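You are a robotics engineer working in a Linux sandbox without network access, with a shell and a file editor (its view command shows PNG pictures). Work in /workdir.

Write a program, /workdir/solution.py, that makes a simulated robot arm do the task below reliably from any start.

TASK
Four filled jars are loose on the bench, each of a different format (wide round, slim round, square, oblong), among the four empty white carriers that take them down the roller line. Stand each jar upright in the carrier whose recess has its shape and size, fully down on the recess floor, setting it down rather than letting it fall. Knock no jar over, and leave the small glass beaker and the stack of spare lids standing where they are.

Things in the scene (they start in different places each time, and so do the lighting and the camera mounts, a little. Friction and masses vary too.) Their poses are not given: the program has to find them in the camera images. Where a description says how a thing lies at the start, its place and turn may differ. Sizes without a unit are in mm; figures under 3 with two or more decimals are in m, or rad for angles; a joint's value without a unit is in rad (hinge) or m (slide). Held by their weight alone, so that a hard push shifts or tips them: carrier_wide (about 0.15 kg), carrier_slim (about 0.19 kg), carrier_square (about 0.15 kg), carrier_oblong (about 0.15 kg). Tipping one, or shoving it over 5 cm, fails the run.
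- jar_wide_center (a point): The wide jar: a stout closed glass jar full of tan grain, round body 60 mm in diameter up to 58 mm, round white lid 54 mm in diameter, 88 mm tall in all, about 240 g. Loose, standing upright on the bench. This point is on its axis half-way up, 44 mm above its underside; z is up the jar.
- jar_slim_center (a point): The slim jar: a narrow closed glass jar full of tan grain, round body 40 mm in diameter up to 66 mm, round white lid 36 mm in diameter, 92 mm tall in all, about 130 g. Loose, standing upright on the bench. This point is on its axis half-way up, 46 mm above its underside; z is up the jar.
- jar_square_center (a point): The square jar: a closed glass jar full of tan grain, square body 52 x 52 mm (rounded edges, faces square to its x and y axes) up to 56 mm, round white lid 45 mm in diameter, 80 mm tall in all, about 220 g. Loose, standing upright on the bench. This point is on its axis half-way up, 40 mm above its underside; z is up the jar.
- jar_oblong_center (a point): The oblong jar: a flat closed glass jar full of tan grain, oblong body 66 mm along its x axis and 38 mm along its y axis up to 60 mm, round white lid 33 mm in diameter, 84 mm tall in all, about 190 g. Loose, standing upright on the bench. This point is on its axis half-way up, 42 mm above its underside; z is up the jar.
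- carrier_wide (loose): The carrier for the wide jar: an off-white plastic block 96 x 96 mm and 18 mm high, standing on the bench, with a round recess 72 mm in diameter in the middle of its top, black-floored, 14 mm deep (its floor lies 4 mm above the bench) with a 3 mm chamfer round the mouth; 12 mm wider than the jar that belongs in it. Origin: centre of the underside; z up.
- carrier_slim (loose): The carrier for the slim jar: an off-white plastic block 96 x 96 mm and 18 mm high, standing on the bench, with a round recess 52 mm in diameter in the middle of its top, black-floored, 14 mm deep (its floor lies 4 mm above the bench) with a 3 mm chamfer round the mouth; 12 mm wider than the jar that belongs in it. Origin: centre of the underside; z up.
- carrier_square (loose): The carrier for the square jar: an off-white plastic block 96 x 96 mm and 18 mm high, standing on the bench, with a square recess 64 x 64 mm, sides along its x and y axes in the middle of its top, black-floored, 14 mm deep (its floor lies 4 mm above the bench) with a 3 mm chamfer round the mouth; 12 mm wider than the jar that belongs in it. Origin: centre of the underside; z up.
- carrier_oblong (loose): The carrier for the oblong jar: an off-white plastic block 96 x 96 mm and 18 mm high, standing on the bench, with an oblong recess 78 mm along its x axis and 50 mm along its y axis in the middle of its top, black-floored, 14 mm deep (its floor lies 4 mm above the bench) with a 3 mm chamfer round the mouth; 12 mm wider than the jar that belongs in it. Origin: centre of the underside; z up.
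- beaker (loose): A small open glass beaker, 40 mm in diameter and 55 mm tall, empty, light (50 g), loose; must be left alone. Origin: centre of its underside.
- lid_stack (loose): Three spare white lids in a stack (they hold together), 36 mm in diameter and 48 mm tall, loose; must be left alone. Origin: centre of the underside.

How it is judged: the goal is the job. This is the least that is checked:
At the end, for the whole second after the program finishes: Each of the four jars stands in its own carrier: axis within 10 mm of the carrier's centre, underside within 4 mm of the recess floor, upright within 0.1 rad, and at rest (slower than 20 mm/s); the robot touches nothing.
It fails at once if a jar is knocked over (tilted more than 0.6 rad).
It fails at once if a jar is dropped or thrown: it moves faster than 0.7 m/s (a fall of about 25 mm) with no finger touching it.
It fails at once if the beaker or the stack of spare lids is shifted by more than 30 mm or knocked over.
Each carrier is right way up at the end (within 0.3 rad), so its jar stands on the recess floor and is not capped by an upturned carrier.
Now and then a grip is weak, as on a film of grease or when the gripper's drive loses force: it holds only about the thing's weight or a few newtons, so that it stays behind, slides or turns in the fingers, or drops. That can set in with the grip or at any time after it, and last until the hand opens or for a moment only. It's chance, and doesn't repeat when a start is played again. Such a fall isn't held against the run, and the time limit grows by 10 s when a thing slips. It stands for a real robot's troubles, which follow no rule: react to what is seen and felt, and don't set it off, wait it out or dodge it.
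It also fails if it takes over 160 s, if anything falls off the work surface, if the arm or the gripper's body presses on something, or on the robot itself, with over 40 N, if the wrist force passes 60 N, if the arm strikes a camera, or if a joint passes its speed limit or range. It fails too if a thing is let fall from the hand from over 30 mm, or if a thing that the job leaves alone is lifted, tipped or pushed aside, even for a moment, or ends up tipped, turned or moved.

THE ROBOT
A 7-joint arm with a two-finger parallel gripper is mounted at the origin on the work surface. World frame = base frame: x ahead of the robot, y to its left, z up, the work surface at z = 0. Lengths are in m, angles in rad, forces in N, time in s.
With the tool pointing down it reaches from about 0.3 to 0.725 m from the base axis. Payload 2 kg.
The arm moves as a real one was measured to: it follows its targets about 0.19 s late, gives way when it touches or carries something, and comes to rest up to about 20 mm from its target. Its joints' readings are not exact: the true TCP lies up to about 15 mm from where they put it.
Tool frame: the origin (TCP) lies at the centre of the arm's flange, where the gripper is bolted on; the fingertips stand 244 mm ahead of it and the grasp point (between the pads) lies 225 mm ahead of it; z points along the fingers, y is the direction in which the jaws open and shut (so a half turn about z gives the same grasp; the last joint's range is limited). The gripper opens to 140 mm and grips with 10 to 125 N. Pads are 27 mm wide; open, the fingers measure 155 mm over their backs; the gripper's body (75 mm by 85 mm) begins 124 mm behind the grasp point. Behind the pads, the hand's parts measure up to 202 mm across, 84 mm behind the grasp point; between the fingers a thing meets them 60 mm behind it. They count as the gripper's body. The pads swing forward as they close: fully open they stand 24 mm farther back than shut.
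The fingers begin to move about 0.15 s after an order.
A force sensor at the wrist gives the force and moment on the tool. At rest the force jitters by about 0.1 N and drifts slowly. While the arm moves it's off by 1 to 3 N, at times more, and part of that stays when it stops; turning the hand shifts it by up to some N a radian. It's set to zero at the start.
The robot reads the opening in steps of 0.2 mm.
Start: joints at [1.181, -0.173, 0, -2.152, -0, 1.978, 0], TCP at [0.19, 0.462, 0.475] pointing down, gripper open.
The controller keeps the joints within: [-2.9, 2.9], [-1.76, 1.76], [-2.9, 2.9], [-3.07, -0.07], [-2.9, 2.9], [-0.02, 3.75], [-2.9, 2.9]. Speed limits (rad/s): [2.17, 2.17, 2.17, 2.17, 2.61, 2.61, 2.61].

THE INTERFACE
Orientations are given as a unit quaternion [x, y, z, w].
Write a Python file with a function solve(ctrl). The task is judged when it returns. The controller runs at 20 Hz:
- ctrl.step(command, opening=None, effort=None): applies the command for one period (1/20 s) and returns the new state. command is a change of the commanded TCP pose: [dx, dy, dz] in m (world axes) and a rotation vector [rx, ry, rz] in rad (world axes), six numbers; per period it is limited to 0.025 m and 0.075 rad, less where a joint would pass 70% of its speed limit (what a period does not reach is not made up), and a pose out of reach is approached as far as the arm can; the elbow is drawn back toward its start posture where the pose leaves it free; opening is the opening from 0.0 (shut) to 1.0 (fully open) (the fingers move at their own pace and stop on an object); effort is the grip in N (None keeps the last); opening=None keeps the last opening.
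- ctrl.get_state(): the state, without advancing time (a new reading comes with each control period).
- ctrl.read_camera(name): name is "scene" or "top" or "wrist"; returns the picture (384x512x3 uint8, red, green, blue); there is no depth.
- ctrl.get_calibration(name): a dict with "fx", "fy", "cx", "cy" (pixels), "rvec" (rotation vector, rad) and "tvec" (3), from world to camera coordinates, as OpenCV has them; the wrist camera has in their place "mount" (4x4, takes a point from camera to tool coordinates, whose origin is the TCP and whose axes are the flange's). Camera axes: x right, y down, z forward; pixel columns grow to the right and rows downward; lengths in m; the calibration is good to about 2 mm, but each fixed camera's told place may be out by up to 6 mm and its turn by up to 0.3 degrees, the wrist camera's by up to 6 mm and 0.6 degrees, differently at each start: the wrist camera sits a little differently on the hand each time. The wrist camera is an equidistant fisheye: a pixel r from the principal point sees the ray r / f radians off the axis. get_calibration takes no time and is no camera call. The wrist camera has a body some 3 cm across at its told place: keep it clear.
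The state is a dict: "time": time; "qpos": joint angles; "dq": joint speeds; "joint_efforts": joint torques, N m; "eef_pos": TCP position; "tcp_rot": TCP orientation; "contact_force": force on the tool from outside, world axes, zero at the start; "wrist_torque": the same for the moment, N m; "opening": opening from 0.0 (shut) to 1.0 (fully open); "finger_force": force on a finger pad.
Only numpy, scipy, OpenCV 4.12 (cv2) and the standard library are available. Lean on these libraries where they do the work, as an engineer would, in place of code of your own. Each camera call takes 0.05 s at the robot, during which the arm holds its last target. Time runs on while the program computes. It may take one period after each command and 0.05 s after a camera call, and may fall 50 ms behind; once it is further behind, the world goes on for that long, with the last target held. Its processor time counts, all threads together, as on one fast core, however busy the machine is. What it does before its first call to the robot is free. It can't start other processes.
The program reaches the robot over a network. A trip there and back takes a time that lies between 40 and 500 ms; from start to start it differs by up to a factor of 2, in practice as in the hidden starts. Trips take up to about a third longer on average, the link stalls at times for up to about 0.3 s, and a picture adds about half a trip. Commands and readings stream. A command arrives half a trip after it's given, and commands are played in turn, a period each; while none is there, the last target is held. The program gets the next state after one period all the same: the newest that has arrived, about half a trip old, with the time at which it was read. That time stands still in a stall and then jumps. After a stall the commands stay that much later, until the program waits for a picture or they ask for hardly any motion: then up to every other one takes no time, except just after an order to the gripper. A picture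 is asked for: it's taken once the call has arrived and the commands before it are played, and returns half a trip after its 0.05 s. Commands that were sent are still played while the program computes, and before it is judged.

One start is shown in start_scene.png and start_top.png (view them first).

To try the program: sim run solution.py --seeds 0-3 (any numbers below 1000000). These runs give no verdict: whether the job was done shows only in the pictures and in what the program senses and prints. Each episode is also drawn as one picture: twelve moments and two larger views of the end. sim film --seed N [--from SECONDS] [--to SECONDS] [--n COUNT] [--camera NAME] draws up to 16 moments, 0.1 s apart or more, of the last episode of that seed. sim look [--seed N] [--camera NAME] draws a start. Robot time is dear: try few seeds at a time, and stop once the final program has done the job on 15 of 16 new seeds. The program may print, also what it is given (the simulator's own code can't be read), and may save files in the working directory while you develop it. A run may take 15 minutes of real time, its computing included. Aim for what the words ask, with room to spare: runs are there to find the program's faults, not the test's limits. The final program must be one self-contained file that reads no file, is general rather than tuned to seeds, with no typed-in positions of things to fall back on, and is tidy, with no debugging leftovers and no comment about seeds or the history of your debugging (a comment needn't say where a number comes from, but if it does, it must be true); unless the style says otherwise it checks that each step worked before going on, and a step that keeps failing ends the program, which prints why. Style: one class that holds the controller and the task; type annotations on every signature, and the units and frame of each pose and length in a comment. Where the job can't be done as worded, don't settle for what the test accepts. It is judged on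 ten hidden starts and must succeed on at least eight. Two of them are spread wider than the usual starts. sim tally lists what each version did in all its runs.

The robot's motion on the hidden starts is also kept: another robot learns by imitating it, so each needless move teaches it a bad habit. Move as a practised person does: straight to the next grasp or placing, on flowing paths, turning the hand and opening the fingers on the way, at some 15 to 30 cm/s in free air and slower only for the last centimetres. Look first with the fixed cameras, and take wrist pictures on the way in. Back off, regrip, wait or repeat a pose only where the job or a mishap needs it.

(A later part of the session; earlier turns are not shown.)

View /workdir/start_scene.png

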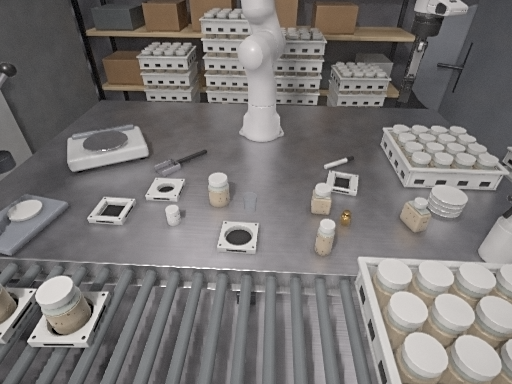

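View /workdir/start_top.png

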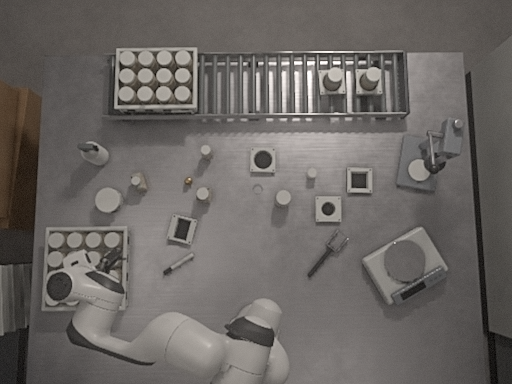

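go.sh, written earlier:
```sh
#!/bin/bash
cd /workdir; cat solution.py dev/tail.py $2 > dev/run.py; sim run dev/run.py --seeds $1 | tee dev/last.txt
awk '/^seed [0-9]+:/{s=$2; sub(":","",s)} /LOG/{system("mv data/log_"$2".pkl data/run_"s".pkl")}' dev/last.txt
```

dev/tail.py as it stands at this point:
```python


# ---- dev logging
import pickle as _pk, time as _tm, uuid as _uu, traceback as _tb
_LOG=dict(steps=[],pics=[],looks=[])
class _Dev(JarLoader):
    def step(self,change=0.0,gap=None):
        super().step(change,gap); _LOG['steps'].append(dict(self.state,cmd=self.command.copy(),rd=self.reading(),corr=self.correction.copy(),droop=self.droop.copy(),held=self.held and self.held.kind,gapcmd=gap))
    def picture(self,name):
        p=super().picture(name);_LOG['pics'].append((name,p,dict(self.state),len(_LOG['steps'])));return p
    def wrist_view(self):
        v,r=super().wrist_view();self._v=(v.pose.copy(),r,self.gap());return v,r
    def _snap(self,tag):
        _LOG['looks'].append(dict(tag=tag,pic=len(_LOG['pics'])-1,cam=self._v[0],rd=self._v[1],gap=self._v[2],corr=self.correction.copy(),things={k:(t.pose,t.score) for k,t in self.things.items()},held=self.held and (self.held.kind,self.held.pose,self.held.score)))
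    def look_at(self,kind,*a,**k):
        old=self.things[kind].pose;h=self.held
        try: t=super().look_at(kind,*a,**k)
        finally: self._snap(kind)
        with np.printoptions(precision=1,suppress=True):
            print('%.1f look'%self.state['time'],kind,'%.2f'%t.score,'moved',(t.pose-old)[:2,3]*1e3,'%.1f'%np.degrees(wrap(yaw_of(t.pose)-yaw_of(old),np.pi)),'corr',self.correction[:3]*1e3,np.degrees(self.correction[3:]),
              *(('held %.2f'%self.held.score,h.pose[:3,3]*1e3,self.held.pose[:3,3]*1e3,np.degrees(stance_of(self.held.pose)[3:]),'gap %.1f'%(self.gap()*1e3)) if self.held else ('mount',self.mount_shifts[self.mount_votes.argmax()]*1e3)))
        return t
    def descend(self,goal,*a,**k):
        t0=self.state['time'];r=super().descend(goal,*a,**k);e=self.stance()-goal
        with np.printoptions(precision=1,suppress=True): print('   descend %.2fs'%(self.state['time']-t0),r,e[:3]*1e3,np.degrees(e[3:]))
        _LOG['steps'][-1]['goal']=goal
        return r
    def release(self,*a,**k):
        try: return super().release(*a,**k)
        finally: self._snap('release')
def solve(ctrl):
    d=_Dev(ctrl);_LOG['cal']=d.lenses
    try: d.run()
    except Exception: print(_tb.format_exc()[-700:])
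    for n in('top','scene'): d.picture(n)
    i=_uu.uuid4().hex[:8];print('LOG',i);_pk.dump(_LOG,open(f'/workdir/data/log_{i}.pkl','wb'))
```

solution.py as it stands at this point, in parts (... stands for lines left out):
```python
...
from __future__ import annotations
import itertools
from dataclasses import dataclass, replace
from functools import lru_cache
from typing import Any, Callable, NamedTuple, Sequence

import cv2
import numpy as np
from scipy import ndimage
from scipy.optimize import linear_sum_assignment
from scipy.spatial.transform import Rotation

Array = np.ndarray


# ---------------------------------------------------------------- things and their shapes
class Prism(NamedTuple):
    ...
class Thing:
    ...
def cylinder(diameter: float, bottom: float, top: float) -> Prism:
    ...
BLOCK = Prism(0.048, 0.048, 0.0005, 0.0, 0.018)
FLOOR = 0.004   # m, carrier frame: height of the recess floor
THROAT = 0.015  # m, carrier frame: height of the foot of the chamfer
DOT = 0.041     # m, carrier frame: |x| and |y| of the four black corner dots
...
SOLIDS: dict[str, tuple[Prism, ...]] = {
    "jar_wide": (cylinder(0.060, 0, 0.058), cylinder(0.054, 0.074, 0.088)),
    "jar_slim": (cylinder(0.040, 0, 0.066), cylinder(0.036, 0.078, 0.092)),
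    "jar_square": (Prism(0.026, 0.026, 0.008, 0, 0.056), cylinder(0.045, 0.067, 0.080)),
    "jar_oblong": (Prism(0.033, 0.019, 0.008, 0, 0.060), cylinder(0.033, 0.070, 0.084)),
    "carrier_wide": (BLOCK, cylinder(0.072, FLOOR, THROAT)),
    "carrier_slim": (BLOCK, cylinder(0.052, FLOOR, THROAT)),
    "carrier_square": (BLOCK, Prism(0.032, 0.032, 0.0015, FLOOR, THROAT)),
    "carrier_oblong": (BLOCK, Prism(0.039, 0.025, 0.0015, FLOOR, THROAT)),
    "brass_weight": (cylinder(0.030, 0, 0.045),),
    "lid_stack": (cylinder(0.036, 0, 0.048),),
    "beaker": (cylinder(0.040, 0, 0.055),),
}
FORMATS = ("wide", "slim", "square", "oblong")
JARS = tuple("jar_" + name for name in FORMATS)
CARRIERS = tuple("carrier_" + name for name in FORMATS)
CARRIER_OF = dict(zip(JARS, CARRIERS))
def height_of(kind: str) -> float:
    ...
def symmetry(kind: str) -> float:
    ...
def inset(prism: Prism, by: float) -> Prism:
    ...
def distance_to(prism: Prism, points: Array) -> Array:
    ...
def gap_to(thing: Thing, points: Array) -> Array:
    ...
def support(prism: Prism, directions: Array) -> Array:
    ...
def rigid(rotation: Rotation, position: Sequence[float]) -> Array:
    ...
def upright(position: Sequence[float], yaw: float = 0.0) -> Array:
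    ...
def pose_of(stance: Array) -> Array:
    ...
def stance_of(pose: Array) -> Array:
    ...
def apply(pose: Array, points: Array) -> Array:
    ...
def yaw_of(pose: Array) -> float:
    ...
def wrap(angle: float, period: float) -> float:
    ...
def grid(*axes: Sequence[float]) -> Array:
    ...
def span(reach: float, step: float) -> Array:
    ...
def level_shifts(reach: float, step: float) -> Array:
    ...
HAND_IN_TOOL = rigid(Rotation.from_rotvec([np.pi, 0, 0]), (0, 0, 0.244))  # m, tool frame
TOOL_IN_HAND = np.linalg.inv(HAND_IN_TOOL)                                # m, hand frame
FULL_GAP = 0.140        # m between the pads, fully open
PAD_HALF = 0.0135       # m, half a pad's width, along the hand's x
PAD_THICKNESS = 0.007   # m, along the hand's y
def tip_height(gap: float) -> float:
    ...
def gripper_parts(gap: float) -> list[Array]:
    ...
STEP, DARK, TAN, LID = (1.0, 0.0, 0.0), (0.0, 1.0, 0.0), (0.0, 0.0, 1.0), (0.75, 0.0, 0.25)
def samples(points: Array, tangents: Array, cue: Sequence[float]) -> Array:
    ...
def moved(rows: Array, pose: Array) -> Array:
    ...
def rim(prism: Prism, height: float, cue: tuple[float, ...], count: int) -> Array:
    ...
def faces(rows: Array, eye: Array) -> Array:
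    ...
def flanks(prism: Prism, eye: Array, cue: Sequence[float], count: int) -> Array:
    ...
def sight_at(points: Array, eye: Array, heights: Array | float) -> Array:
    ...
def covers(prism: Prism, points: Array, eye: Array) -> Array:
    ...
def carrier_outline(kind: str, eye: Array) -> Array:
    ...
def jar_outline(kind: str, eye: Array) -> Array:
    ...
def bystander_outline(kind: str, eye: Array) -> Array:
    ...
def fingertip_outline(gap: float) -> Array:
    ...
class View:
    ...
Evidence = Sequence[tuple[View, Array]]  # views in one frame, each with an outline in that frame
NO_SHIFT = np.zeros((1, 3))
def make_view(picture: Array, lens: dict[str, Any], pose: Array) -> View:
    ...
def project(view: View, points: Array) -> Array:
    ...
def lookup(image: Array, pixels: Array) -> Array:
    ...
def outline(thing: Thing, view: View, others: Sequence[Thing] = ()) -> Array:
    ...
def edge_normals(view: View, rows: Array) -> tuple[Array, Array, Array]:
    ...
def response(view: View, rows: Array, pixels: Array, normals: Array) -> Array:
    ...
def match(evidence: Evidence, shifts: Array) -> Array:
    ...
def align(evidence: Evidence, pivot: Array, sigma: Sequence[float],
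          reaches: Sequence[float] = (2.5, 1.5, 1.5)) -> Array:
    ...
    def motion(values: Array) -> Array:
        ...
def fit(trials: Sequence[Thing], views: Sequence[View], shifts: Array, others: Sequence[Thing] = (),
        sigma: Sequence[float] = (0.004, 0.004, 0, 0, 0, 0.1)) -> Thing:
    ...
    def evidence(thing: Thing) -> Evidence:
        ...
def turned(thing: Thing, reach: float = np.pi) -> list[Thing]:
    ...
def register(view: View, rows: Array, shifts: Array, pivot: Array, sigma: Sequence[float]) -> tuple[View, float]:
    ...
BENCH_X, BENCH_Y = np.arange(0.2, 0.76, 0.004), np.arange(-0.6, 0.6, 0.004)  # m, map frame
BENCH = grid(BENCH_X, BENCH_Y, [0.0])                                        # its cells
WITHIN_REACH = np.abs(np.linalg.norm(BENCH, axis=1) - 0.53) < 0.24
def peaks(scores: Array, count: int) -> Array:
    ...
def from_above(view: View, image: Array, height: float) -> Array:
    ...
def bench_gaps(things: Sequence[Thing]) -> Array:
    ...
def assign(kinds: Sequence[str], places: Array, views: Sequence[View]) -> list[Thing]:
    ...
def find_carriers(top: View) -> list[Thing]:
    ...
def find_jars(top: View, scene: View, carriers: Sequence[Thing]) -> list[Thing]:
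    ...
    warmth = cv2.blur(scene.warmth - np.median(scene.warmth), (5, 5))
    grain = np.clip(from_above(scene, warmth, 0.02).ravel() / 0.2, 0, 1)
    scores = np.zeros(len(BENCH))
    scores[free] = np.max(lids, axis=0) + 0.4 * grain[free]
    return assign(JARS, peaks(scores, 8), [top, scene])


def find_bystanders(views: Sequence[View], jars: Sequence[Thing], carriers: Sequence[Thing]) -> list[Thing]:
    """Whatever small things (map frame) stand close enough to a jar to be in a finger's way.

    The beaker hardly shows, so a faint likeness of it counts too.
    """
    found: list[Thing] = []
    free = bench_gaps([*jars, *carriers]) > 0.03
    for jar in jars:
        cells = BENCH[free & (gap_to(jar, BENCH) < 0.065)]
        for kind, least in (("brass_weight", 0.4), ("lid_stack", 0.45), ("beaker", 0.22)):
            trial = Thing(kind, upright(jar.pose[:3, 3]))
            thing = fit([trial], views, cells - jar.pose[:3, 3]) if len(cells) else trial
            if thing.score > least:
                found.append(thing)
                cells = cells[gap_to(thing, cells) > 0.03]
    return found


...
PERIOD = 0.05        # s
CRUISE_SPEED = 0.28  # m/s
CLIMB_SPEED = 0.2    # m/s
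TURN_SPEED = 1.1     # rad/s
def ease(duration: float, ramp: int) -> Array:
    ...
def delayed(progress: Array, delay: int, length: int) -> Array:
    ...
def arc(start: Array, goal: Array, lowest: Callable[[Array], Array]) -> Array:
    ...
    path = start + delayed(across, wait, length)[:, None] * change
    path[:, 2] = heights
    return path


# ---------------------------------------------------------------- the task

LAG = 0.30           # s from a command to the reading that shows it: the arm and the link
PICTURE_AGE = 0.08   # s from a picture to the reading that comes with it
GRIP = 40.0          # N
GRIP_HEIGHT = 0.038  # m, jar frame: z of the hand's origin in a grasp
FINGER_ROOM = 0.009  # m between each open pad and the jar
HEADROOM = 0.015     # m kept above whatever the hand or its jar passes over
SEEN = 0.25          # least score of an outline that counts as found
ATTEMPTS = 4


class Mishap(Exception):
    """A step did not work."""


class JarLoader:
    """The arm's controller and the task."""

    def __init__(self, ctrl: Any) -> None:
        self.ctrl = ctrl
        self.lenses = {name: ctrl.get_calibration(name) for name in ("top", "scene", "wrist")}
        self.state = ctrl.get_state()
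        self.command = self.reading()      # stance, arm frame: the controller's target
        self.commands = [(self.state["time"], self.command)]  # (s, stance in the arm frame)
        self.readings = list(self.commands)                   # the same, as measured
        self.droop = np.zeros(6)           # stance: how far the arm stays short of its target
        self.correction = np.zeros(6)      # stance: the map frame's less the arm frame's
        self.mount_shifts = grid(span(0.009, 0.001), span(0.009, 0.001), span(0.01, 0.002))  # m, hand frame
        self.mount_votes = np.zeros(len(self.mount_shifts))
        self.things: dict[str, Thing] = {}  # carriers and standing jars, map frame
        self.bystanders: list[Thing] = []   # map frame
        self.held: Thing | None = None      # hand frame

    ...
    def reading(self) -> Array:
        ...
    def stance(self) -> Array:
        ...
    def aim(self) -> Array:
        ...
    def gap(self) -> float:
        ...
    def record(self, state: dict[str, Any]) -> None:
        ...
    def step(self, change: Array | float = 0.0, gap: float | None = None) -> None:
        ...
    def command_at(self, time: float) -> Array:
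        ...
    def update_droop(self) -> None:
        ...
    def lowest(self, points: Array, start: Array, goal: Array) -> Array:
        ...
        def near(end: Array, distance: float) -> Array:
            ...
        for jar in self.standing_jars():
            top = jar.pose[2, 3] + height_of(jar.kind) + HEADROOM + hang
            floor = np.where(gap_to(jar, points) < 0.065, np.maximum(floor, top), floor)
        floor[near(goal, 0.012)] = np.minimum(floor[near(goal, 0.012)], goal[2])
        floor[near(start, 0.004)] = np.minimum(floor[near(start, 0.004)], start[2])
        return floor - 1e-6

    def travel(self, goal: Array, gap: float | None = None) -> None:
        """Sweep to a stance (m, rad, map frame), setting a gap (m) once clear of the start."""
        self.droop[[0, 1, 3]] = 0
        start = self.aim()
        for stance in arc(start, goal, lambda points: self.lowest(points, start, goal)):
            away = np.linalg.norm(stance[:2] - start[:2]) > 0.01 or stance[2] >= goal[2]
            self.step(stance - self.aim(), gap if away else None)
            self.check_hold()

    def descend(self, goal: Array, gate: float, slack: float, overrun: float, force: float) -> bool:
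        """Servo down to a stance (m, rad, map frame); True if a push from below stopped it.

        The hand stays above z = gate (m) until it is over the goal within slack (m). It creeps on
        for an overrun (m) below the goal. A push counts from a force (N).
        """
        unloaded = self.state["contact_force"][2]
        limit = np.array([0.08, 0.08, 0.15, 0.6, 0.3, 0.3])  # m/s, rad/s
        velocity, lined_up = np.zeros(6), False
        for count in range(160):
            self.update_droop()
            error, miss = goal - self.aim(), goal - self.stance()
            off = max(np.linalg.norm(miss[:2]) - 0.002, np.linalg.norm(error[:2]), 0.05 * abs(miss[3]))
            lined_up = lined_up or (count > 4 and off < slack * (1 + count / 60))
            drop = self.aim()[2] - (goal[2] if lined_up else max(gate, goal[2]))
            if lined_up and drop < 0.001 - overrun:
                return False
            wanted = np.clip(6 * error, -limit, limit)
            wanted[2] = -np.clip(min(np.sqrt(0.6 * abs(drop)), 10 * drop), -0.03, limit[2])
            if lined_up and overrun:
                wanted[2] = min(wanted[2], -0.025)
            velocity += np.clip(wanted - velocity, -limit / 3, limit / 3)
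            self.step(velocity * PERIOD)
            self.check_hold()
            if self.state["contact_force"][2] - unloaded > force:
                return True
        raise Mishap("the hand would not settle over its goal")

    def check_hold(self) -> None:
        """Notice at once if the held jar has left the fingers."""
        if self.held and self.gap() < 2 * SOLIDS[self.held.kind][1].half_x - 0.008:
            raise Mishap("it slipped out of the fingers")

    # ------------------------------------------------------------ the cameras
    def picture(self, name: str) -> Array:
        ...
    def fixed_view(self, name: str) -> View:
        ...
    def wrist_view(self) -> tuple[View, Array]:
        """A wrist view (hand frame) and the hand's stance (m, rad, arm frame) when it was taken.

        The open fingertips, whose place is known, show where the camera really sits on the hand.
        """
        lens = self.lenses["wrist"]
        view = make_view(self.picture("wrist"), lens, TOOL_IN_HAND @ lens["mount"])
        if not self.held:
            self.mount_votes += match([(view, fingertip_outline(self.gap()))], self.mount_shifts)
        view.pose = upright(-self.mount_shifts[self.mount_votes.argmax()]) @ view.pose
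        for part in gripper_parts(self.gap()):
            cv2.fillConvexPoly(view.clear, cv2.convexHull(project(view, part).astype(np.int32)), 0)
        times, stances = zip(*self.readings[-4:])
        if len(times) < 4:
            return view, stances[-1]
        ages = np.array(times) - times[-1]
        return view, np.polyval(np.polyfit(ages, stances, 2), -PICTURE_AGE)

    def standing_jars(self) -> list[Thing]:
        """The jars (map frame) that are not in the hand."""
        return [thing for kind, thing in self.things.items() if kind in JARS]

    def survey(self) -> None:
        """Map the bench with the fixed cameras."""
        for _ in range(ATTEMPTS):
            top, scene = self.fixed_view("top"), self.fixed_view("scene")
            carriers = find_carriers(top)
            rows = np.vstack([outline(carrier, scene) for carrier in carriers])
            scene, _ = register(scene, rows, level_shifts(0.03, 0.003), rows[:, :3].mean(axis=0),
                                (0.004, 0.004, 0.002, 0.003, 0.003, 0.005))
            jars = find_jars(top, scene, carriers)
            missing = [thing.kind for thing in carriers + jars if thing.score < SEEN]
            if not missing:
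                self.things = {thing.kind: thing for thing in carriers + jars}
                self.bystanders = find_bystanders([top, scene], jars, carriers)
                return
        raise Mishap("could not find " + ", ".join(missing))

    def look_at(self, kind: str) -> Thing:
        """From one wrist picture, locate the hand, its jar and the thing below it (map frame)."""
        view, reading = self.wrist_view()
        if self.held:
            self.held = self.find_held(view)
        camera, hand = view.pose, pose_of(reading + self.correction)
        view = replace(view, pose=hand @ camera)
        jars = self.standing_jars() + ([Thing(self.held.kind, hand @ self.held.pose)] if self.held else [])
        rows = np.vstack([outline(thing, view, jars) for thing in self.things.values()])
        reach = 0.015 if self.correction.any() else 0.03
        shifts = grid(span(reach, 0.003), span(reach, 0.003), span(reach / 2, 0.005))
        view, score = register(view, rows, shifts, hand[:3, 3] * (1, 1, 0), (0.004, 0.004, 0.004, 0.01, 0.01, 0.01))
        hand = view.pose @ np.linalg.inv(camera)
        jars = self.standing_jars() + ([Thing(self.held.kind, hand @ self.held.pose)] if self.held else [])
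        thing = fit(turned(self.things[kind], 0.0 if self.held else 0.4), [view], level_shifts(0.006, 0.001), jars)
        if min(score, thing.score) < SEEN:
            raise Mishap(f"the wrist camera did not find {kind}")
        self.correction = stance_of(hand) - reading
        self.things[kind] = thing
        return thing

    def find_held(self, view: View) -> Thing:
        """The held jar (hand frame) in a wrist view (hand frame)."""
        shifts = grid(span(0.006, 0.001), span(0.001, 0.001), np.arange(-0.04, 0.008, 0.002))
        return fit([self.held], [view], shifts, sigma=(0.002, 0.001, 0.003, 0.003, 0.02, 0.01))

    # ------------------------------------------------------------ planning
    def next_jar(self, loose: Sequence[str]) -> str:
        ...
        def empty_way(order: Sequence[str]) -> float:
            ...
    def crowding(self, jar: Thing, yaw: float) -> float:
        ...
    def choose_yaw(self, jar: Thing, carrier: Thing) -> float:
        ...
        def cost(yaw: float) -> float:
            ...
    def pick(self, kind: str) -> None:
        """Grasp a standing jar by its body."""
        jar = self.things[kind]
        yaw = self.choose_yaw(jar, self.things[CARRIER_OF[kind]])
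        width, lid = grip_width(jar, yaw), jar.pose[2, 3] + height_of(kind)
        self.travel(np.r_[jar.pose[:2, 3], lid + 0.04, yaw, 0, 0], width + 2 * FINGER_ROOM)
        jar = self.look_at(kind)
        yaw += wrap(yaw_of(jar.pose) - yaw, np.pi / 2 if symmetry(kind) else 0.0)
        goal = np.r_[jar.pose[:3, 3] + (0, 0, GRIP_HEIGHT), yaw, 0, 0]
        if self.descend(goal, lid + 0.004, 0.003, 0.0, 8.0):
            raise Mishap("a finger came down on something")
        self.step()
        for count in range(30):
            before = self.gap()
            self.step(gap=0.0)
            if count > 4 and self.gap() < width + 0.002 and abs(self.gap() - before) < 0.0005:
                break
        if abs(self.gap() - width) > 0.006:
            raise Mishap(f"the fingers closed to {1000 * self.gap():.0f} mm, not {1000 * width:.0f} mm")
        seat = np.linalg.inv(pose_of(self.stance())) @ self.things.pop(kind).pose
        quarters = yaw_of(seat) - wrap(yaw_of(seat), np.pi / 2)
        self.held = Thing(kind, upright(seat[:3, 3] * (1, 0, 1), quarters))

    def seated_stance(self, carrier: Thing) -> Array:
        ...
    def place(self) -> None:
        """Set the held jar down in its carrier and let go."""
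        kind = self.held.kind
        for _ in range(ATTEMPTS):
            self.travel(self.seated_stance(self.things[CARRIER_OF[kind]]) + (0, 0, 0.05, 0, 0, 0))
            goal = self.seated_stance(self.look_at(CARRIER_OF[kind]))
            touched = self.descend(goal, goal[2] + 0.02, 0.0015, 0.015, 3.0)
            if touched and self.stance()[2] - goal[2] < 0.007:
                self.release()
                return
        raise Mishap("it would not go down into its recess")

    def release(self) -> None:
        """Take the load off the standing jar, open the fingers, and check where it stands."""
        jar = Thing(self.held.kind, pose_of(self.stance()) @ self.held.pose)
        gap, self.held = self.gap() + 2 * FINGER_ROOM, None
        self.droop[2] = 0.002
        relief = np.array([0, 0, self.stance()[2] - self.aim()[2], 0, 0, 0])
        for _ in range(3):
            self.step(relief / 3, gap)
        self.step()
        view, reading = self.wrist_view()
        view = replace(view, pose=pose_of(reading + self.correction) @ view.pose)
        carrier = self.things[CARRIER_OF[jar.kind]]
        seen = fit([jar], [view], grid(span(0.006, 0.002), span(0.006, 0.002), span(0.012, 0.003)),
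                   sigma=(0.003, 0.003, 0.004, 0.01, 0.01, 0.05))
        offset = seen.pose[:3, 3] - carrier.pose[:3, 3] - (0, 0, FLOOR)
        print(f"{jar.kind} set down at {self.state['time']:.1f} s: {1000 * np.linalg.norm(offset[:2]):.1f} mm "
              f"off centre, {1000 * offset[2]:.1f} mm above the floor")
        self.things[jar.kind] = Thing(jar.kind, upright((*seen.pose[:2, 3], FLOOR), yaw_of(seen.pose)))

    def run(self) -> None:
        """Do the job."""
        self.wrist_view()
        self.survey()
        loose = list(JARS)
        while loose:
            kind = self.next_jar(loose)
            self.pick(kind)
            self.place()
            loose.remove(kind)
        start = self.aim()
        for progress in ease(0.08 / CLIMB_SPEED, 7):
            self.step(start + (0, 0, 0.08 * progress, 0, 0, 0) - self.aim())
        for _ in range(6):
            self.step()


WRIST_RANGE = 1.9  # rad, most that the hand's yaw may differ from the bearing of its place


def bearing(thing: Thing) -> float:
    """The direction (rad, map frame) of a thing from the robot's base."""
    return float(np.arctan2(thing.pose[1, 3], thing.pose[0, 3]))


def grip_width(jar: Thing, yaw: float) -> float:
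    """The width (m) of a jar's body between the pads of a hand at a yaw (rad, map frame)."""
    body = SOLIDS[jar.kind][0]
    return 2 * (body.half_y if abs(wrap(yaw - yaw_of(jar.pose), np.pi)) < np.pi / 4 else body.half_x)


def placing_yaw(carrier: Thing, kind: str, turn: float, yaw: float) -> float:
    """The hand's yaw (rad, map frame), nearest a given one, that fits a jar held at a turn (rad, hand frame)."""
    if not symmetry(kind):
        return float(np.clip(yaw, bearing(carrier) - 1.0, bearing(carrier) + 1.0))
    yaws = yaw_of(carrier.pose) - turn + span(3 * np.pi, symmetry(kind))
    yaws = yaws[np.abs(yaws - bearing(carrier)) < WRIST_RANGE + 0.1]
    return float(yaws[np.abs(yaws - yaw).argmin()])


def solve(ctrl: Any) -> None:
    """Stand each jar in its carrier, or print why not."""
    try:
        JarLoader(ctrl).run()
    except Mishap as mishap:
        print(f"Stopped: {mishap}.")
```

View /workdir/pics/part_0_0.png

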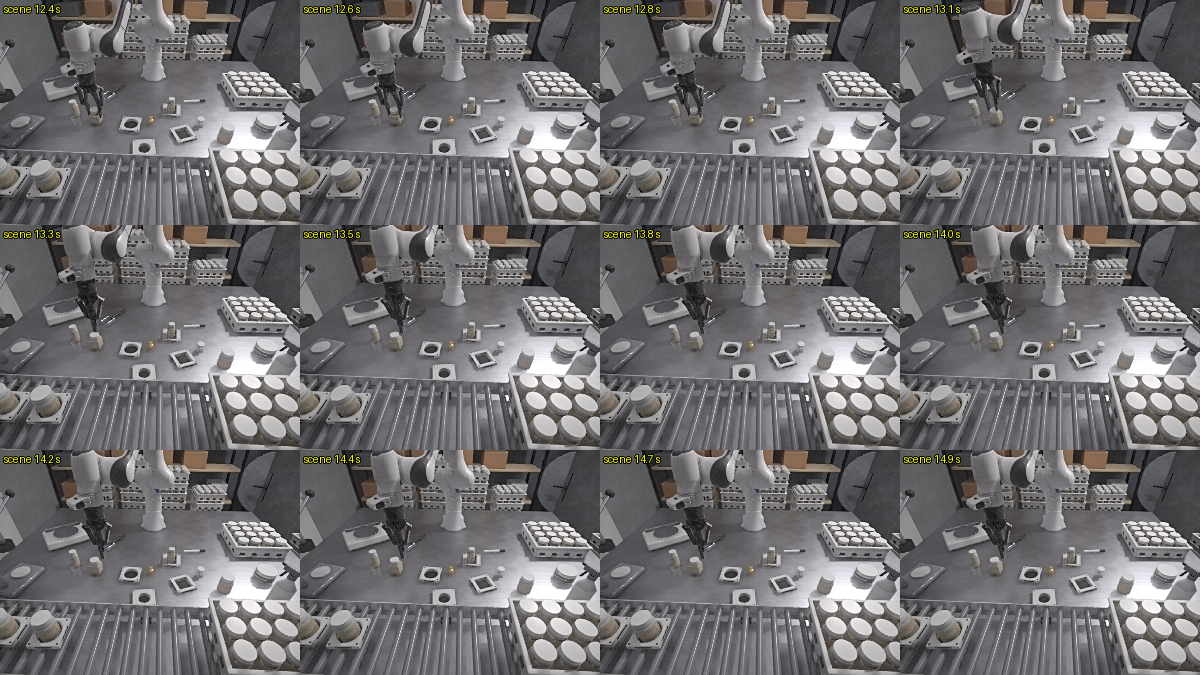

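```bash
cd /workdir; python3 - <<'E'
s=open('solution.py').read()
def rep(a,b,new):
    global s
    i=s.index(a);j=s.index(b,i);s=s[:i]+new+s[j:]
s=s.replace("from scipy.optimize","from scipy.interpolate import PchipInterpolator\nfrom scipy.optimize")
rep("        if len(times) < 4:","    def standing_jars","""        return view, PchipInterpolator(times, stances)(times[-1] - PICTURE_AGE)

""")
s=s.replace("LAG = 0.30 ","LAG = 0.33 ")
s=s.replace('''class JarLoader:''','''class Slip(Mishap):
    """The held jar is sliding in the fingers, or has left them."""


class JarLoader:''')
rep("    def travel(","    def descend(",'''    def travel(self, goal: Array, gap: float | None = None) -> None:
        """Sweep to a stance (m, rad, map frame), setting a gap (m) once clear of the start."""
        self.droop[[0, 1, 3]] = 0
        start = self.aim()
        for stance in arc(start, goal, lambda points: self.lowest(points, start, goal)):
            leaving = np.linalg.norm(stance[:2] - start[:2]) < 0.012
            self.step(stance - self.aim(), None if leaving and stance[2] < goal[2] else gap)
            if self.lost() or (leaving and self.weak()):
                raise Slip("the grip gave way")

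''')
s=s.replace('''            self.check_hold()
            if self.state["contact''','''            if self.lost():
                raise Slip("the grip gave way")
            if self.state["contact''')
rep("    def check_hold(","    # ------",'''    def weak(self) -> bool:
        """Whether the grip on the held jar has lost force."""
        return self.held is not None and self.state["finger_force"] < 0.65 * GRIP

    def lost(self) -> bool:
        """Whether the held jar has left the fingers: they have closed past its lid."""
        return self.held is not None and self.gap() < 2 * SOLIDS[self.held.kind][1].half_x - 0.006

    def shift(self, change: Sequence[float], gap: float | None = None) -> None:
        """Move the hand straight by a change (m, map frame), ordering a gap (m)."""
        change = np.r_[change, 0, 0, 0]
        for share in np.diff(ease(np.linalg.norm(change) / CLIMB_SPEED, 7), prepend=0):
            self.step(share * change, gap)

''')
rep("    def look_at(","    def find_held(",'''    def look(self) -> View:
        """Take a wrist view (map frame), and from it locate the hand in the map and its jar in the hand."""
        view, reading = self.wrist_view()
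        if self.held:
            self.held = self.find_held(view)
        camera, hand = view.pose, pose_of(reading + self.correction)
        view = replace(view, pose=hand @ camera)
        rows = np.vstack([outline(thing, view, self.all_jars()) for thing in self.things.values()])
        reach = 0.015 if self.correction.any() else 0.03
        shifts = grid(span(reach, 0.003), span(reach, 0.003), span(reach / 2, 0.005))
        located, score = register(view, rows, shifts, hand[:3, 3] * (1, 1, 0), (0.004, 0.004, 0.004, 0.01, 0.01, 0.01))
        if score < SEEN:
            return view
        self.correction = stance_of(located.pose @ np.linalg.inv(camera)) - reading
        return located

    def look_at(self, kind: str) -> Thing:
        """Take a wrist view and refine the pose of the thing below the hand (map frame)."""
        view = self.look()
        thing = fit(turned(self.things[kind], 0.4), [view], level_shifts(0.009, 0.0015), self.all_jars())
        if thing.score < SEEN:
            raise Mishap(f"the wrist camera did not find {kind}")
        self.things[kind] = thing
        return thing

''')
s=s.replace('''    def survey(self)''','''    def all_jars(self) -> list[Thing]:
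        """The standing jars and the held one (map frame)."""
        held = [Thing(self.held.kind, pose_of(self.stance()) @ self.held.pose)] if self.held else []
        return self.standing_jars() + held

    def survey(self)''')
s=s.replace('''                self.things = {thing''','''                self.scene_pose = scene.pose
                self.things = {thing''')
s=s.replace('''        self.bystanders: list''','''        self.scene_pose = np.eye(4)         # m, map frame: the scene camera, as the carriers show it
        self.bystanders: list''')
rep("        self.step()\n        for count in range(30):","        if abs(self.gap() - width)",'''        for gap in np.linspace(width + 2 * FINGER_ROOM, width - 0.004, 6)[1:]:
            self.step(gap=gap)
        for _ in range(20):
            self.step(gap=0.0)
            if self.state["finger_force"] > 0.8 * GRIP:
                break
''')
rep("    def release(","WRIST_RANGE =",'''    def release(self) -> None:
        """Take the load off the standing jar and open the fingers."""
        gap, self.held = self.gap() + 2 * FINGER_ROOM, None
        self.droop[2] = 0.002
        relief = np.array([0, 0, self.stance()[2] - self.aim()[2], 0, 0, 0])
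        for share in (0.4, 0.4, 0.2, 0.0):
            self.step(share * relief, gap)

    def confirm(self, jar: Thing) -> None:
        """Check, between the open fingers, that a jar just let go (map frame) stands in its recess."""
        view = self.look()
        shifts = grid(span(0.006, 0.002), span(0.006, 0.002), span(0.012, 0.003))
        jar = fit([jar], [view], shifts, sigma=(0.003, 0.003, 0.003, 0.01, 0.01, 0.05))
        offset = jar.pose[:3, 3] - self.things[CARRIER_OF[jar.kind]].pose[:3, 3] - (0, 0, FLOOR)
        print(f"{jar.kind} set down at {self.state['time']:.1f} s: {1000 * np.linalg.norm(offset[:2]):.1f} mm "
              f"off centre, {1000 * offset[2]:.1f} mm above the floor, {jar.score:.2f}")
        self.things[jar.kind] = Thing(jar.kind, upright((*jar.pose[:2, 3], FLOOR), yaw_of(jar.pose)))

    def seated(self, kind: str) -> bool:
        """Whether a jar was last seen standing in its own carrier."""
        offset = self.things[kind].pose[:3, 3] - self.things[CARRIER_OF[kind]].pose[:3, 3]
        return bool(np.linalg.norm(offset[:2]) < 0.009 and offset[2] < FLOOR + 0.006)

    def recover(self, last_seen: Thing) -> None:
        """After a mishap, let go of a jar (last seen as given, map frame) safely and find it again."""
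        kind = last_seen.kind
        for _ in range(4):
            self.step()
        if self.held and not self.lost():
            goal = self.aim()
            goal[2] = GRIP_HEIGHT
            try:
                self.descend(goal, goal[2], 0.01, 0.005, 3.0)
                last_seen = Thing(kind, upright(self.stance()[:3] * (1, 1, 0), yaw_of(last_seen.pose)))
                self.release()
            except Slip:
                pass
        self.held = None
        self.things.pop(kind, None)
        self.shift((0, 0, max(0.135 - self.aim()[2], 0)))
        for _ in range(3):
            self.step(gap=2 * SOLIDS[kind][0].half_y + 2 * FINGER_ROOM)
        self.find_again(kind)

    def find_again(self, kind: str) -> None:
        """Find a jar that has left the fingers somewhere below the hand."""
        views = [self.look(), replace(self.fixed_view("scene"), pose=self.scene_pose)]
        jar = find_standing(kind, self.stance()[:3], views, list(self.things.values()))
        print("found again", jar.pose[:3, 3], jar.score)
        if jar.score < SEEN + 0.1:
            raise Mishap(f"{kind} is no longer standing anywhere in sight")
        self.things[kind] = jar

    def run(self) -> None:
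        """Do the job."""
        self.wrist_view()
        self.survey()
        failures = dict.fromkeys(JARS, 0)
        while loose := [kind for kind in JARS if not self.seated(kind)]:
            jar = self.things[self.next_jar(loose)]
            try:
                self.pick(jar.kind)
                self.place()
            except Mishap as mishap:
                print(f"{jar.kind} at {self.state['time']:.1f} s: {mishap}")
                failures[jar.kind] += 1
                self.recover(jar)
                if failures[jar.kind] == ATTEMPTS:
                    raise Mishap(f"{jar.kind} failed {ATTEMPTS} times") from mishap
        self.shift((0, 0, max(0.125 - self.aim()[2], 0)))
        for _ in range(4):
            self.step()


''')
s=s.replace('''                self.release()
                return
''','''                jar = self.all_jars()[-1]
                self.release()
                self.confirm(jar)
                return
''')
s=s.replace('''def find_bystanders(''','''def find_standing(kind: str, near: Array, views: Sequence[View], others: Sequence[Thing]) -> Thing:
    """A jar standing near a place (m, map frame): on the bench, in a recess or on a carrier."""
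    jars = [thing for thing in others if thing.kind in JARS]
    scores = np.zeros(len(BENCH))
    cells = (np.linalg.norm(BENCH[:, :2] - near[:2], axis=1) < 0.17) & np.all(
        [gap_to(jar, BENCH) > 0.012 for jar in jars] + [WITHIN_REACH], axis=0)
    lid = rim(SOLIDS[kind][1], height_of(kind), LID, 16)
    warmth = [np.clip(from_above(view, cv2.blur(view.warmth - np.median(view.warmth), (5, 5)), 0.02) / 0.2, 0, 1)
              for view in views]
    scores[cells] = match([(view, moved(lid, upright(near * (1, 1, 0)))) for view in views], BENCH[cells] - near * (1, 1, 0))
    scores[cells] += 0.2 * np.sum(warmth, axis=0).ravel()[cells]
    fits = []
    for place in peaks(scores, 3):
        on_carrier = any(gap_to(thing, place) < 0.01 for thing in others if thing.kind in CARRIERS)
        for height in (FLOOR, BLOCK.top) if on_carrier else (0.0,):
            fits.append(fit(turned(Thing(kind, upright(place + (0, 0, height)))), views, level_shifts(0.012, 0.0015), jars))
    return max(fits, key=lambda thing: thing.score)


def find_bystanders(''')
open('solution.py','w').write(s)
t=open('dev/tail.py').read()
t=t.replace("def release(self,*a,**k):\n        try: return super().release(*a,**k)\n        finally: self._snap('release')","def confirm(self,*a,**k):\n        try: return super().confirm(*a,**k)\n        finally: self._snap('release')\n    def find_again(self,*a,**k):\n        try: return super().find_again(*a,**k)\n        finally: self._snap('again');_LOG['looks'][-1]['pic']=max(i for i,p in enumerate(_LOG['pics']) if p[0]=='wrist');_LOG['scene_pose']=self.scene_pose")
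open('dev/tail.py','w').write(t)
E
dev/go.sh 0-2
```

```text
seed 0: ran (36.72 s, 1.02 s of it while the program computed)
  peaks (forces smoothed over 0.04 s; joint_speed as a share of its limit): {'wrist_N': 9.28, 'joint_speed': 0.31}
  printed:
    2.9 look jar_oblong 0.53 moved [-0.1 -1.4] 2.8 corr [-4.8  1.8 -2.2] [ 0.9  1.4 -0.6] mount [4. 1. 6.]
       descend 1.11s False [ 0.4 -1.9 26. ] [ 0.   0.2 -0.5]
    6.7 look carrier_oblong 0.90 moved [ 0.1 -0.1] -0.9 corr [-2.2  5.1 -0.8] [0.5 1.8 0. ] held 0.55 [  2.7   0.  -38.6] [  4.2   0.7 -40.5] [-90.    0.5   0. ] gap 64.3
       descend 1.19s True [ 0.2 -0.9 -1.5] [ 0.1  1.1 -0.7]
    jar_oblong set down at 8.3 s: 2.0 mm off centre, -3.7 mm above the floor, 0.42
    10.9 look jar_square 0.59 moved [-0.3  0.4] -0.9 corr [ 1.3  9.2 -3.5] [0.8 0.8 1.5] mount [4. 1. 6.]
       descend 1.30s False [ 0.9 -1.5 25.3] [-0.4  0.   0.8]
    15.5 look carrier_square 0.90 moved [-0.1 -0.3] -0.2 corr [-4.8  9.4 -3.7] [0.9 1.4 0.9] held 0.54 [ -0.9   0.  -38.9] [  1.    0.9 -39.1] [-0.   0.2  0. ] gap 50.2
       descend 1.55s True [ 2.  -0.6 -0.4] [0.2 1.  0.1]
    jar_square set down at 17.5 s: 4.3 mm off centre, 1.4 mm above the floor, 0.54
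    19.4 look jar_wide 0.50 moved [ 0.1 -0.7] -0.2 corr [-6.6  8.  -3.7] [1.  1.3 0.9] mount [4. 1. 6.]
       descend 0.90s False [ 0.7 -2.7 21.3] [0.3 0.8 0.1]
    23.6 look carrier_wide 0.91 moved [-0.1 -0. ] -0.3 corr [-1.5  7.6 -2.6] [0.7 1.2 1.4] held 0.58 [ -1.6   0.  -39.7] [ -2.6   0.7 -37.5] [-0.   0.5  0. ] gap 57.7
       descend 0.90s True [-1.6  0.3  1.2] [-0.2  1.3 -0.7]
    jar_wide set down at 24.9 s: 1.1 mm off centre, 0.3 mm above the floor, 0.53
    27.5 look jar_slim 0.57 moved [-0.   0.1] -0.1 corr [ 2.  10.1 -3.9] [0.6 0.4 1.1] mount [4. 1. 6.]
       descend 0.91s False [-1.  -0.1 19.7] [-0.3  1.1  0. ]
    31.8 look carrier_slim 0.92 moved [-0.2 -0.3] -0.5 corr [-1.6 12.1 -5.5] [0.9 0.9 1.7] held 0.44 [ -0.3   0.  -39. ] [ -0.2   0.8 -39.6] [-0.  -0.7 -0. ] gap 38.1
       descend 1.65s True [ 2.1 -1.4 -1.4] [0.1 0.8 0.8]
    jar_slim set down at 33.9 s: 4.1 mm off centre, -3.8 mm above the floor, 0.44
    LOG d76e820a
seed 1: ran (36.56 s, 1.03 s of it while the program computed)
  peaks (forces smoothed over 0.04 s; joint_speed as a share of its limit): {'wrist_N': 6.67, 'joint_speed': 0.4}
  printed:
    3.4 look jar_oblong 0.49 moved [ 3.5 -0.3] 8.4 corr [-15.6  10.7  -4.7] [ 0.6  1.1 -0.1] mount [ 3. -4.  4.]
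       descend 1.28s False [ 0.5  1.4 28.1] [ 0.   0.2 -0.4]
    8.3 look carrier_oblong 0.86 moved [-0.4  0.3] 0.2 corr [-10.6  17.7  -4.7] [1.  0.9 1. ] held 0.50 [  0.2   0.  -38.4] [ -0.4  -0.  -39.7] [0.  0.4 0. ] gap 36.3
       descend 1.62s True [ 2.2 -1.   0.7] [-0.1  0.4  0.9]
    jar_oblong set down at 10.3 s: 3.5 mm off centre, 0.5 mm above the floor, 0.49
    12.2 look jar_wide 0.63 moved [ 0.1 -0.1] 0.1 corr [-9.6 19.1 -3.7] [0.9 0.7 1. ] mount [ 3. -4.  4.]
       descend 0.90s False [-4.3 -1.6 21.1] [0.3 0.3 0.5]
    15.8 look carrier_wide 0.86 moved [-0. -0.] 0.2 corr [-15.4  17.3  -4.1] [0.9 1.4 1.1] held 0.52 [  1.8   0.  -40.3] [  3.8   0.  -41.6] [-0.   0.7  0. ] gap 57.5
       descend 1.25s True [ 2.3 -0.  -0.9] [-0.   1.1  1. ]
    jar_wide set down at 17.5 s: 1.7 mm off centre, 0.4 mm above the floor, 0.50
    19.6 look jar_square 0.63 moved [-0.9 -0.1] -2.1 corr [-18.4  15.8  -6.2] [1.  1.3 0.5] mount [ 3. -4.  4.]
       descend 0.80s False [ 0.2 -1.6 24.2] [0.5 0.8 0.2]
    23.9 look carrier_square 0.92 moved [0.2 0.3] 0.1 corr [-13.2  18.3  -6.4] [1.  0.9 1.4] held 0.57 [ -1.7  -0.  -39.7] [ -3.2   0.2 -39.8] [-0.2  0.7  0. ] gap 50.2
       descend 1.07s True [3.7 2.7 1.2] [-0.4  0.8  0.2]
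    jar_square set down at 25.4 s: 5.1 mm off centre, 0.9 mm above the floor, 0.54
    28.0 look jar_slim 0.61 moved [-0.1 -0.1] 0.1 corr [-18.8  17.1  -6. ] [1.1 0.9 0.8] mount [ 3. -4.  4.]
       descend 1.20s False [ 3.8  0.1 27.6] [0.1 0.6 0.1]
    32.4 look carrier_slim 0.90 moved [0.1 0.2] 0.0 corr [-14.5  17.4  -4.4] [ 0.9 -0.1  1. ] held 0.53 [ -5.3  -0.  -38.6] [ -7.3  -0.1 -38.9] [-0.   0.7  0. ] gap 38.1
       descend 1.00s True [-0.6 -0.3 -1.2] [-0.1  1.1 -0.7]
    jar_slim set down at 33.8 s: 2.6 mm off centre, -7.6 mm above the floor, 0.49
    LOG 7ddd26bb
seed 2: ran (40.8 s, 1.24 s of it while the program computed)
  peaks (forces smoothed over 0.04 s; joint_speed as a share of its limit): {'wrist_N': 14.55, 'joint_speed': 0.43}
  printed:
    3.7 look jar_wide 0.55 moved [-0.3  0.2] 0.1 corr [-0.8  0.9 -1.4] [0.7 0.5 0.4] mount [5. 1. 2.]
       descend 1.08s False [ 1.6  3.4 24.6] [ 0.4  0.4 -0.3]
    7.3 look carrier_wide 0.87 moved [ 0.  -0.2] -0.5 corr [-0.3  4.4 -2.6] [1.2 0.9 0.1] held 0.50 [ -3.9  -0.  -39.1] [ -5.9   0.1 -32.9] [-90.    0.6  -0.1] gap 57.7
       descend 1.19s True [-0.5 -1.5  2.1] [ 0.2  0.8 -0.5]
    jar_wide set down at 8.9 s: 1.6 mm off centre, -1.3 mm above the floor, 0.52
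    11.2 look jar_slim 0.39 moved [-0.5  0.1] -0.2 corr [ 2.   5.6 -5.7] [1.4 1.5 0.5] mount [5. 1. 2.]
       descend 0.90s False [-1.8  1.9 21.6] [0.  0.7 0.1]
    jar_slim at 12.9 s: the grip gave way
       descend 0.60s False [-4.3  0.9  9.1] [0.5 0.5 0.5]
    found again [0.67014263 0.02872441 0.        ] 0.4411823338856148
    16.4 look jar_slim 0.40 moved [-0.3  0.2] -0.1 corr [ 2.1  7.5 -5.7] [1.4 1.4 0.7] mount [5. 1. 2.]
       descend 0.99s False [-5.5 -0.2 23. ] [0.1 0.7 0.5]
    20.4 look carrier_slim 0.90 moved [-0.1  0.2] 0.5 corr [ 3.7  7.4 -1.3] [1.1 1.1 0.8] held 0.39 [  3.7  -0.  -37.4] [  9.1   0.8 -41.5] [ 0.  -0.7  0. ] gap 38.1
       descend 1.45s True [ 0.4 -2.4 -2.6] [ 0.5  0.8 -0. ]
    jar_slim set down at 22.3 s: 6.6 mm off centre, -0.5 mm above the floor, 0.44
    24.4 look jar_oblong 0.40 moved [-1.4  0.2] -8.8 corr [ 2.3  8.4 -3.2] [1.1 0.9 0.7] mount [5. 1. 2.]
       descend 1.25s False [ 1.  -0.4 25.9] [1.2 0.5 0. ]
    27.9 look carrier_oblong 0.90 moved [-0.3 -0.1] -0.8 corr [ 3.7  8.2 -4.3] [1.3 0.4 1.2] held 0.33 [ -1.3   0.  -38.2] [  2.9   0.1 -38.7] [ 0.1  0.3 -0. ] gap 36.5
       descend 0.90s True [-0.9  1.1  0. ] [0.4 1.2 0.1]
    jar_oblong set down at 29.3 s: 7.9 mm off centre, 10.1 mm above the floor, 0.34
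    31.3 look jar_square 0.46 moved [-0.4  0.3] 23.2 corr [ 6.2  8.9 -6.6] [1.3 0.6 1.2] mount [5. 1. 2.]
       descend 1.60s False [ 0.3 -0.1 27.1] [-1.3  0.3  0.4]
    36.3 look carrier_square 0.78 moved [ 0.4 -0.8] -0.7 corr [-0.1  4.2  1.4] [0.9 0.9 0.6] held 0.47 [ -0.1   0.  -36.6] [  2.2   0.2 -39.7] [-0.1 -0.4 -0. ] gap 51.8
       descend 1.19s True [1.1 0.3 2.9] [-0.   1.   0.7]
    jar_square set down at 37.9 s: 1.8 mm off centre, -1.4 mm above the floor, 0.38
    LOG b45c50c6
seed 0 drawn, picture: /workdir/pics/film_23_0.png
seed 1 drawn, picture: /workdir/pics/film_23_1.png
seed 2 drawn, picture: /workdir/pics/film_23_2.png
3 run
```

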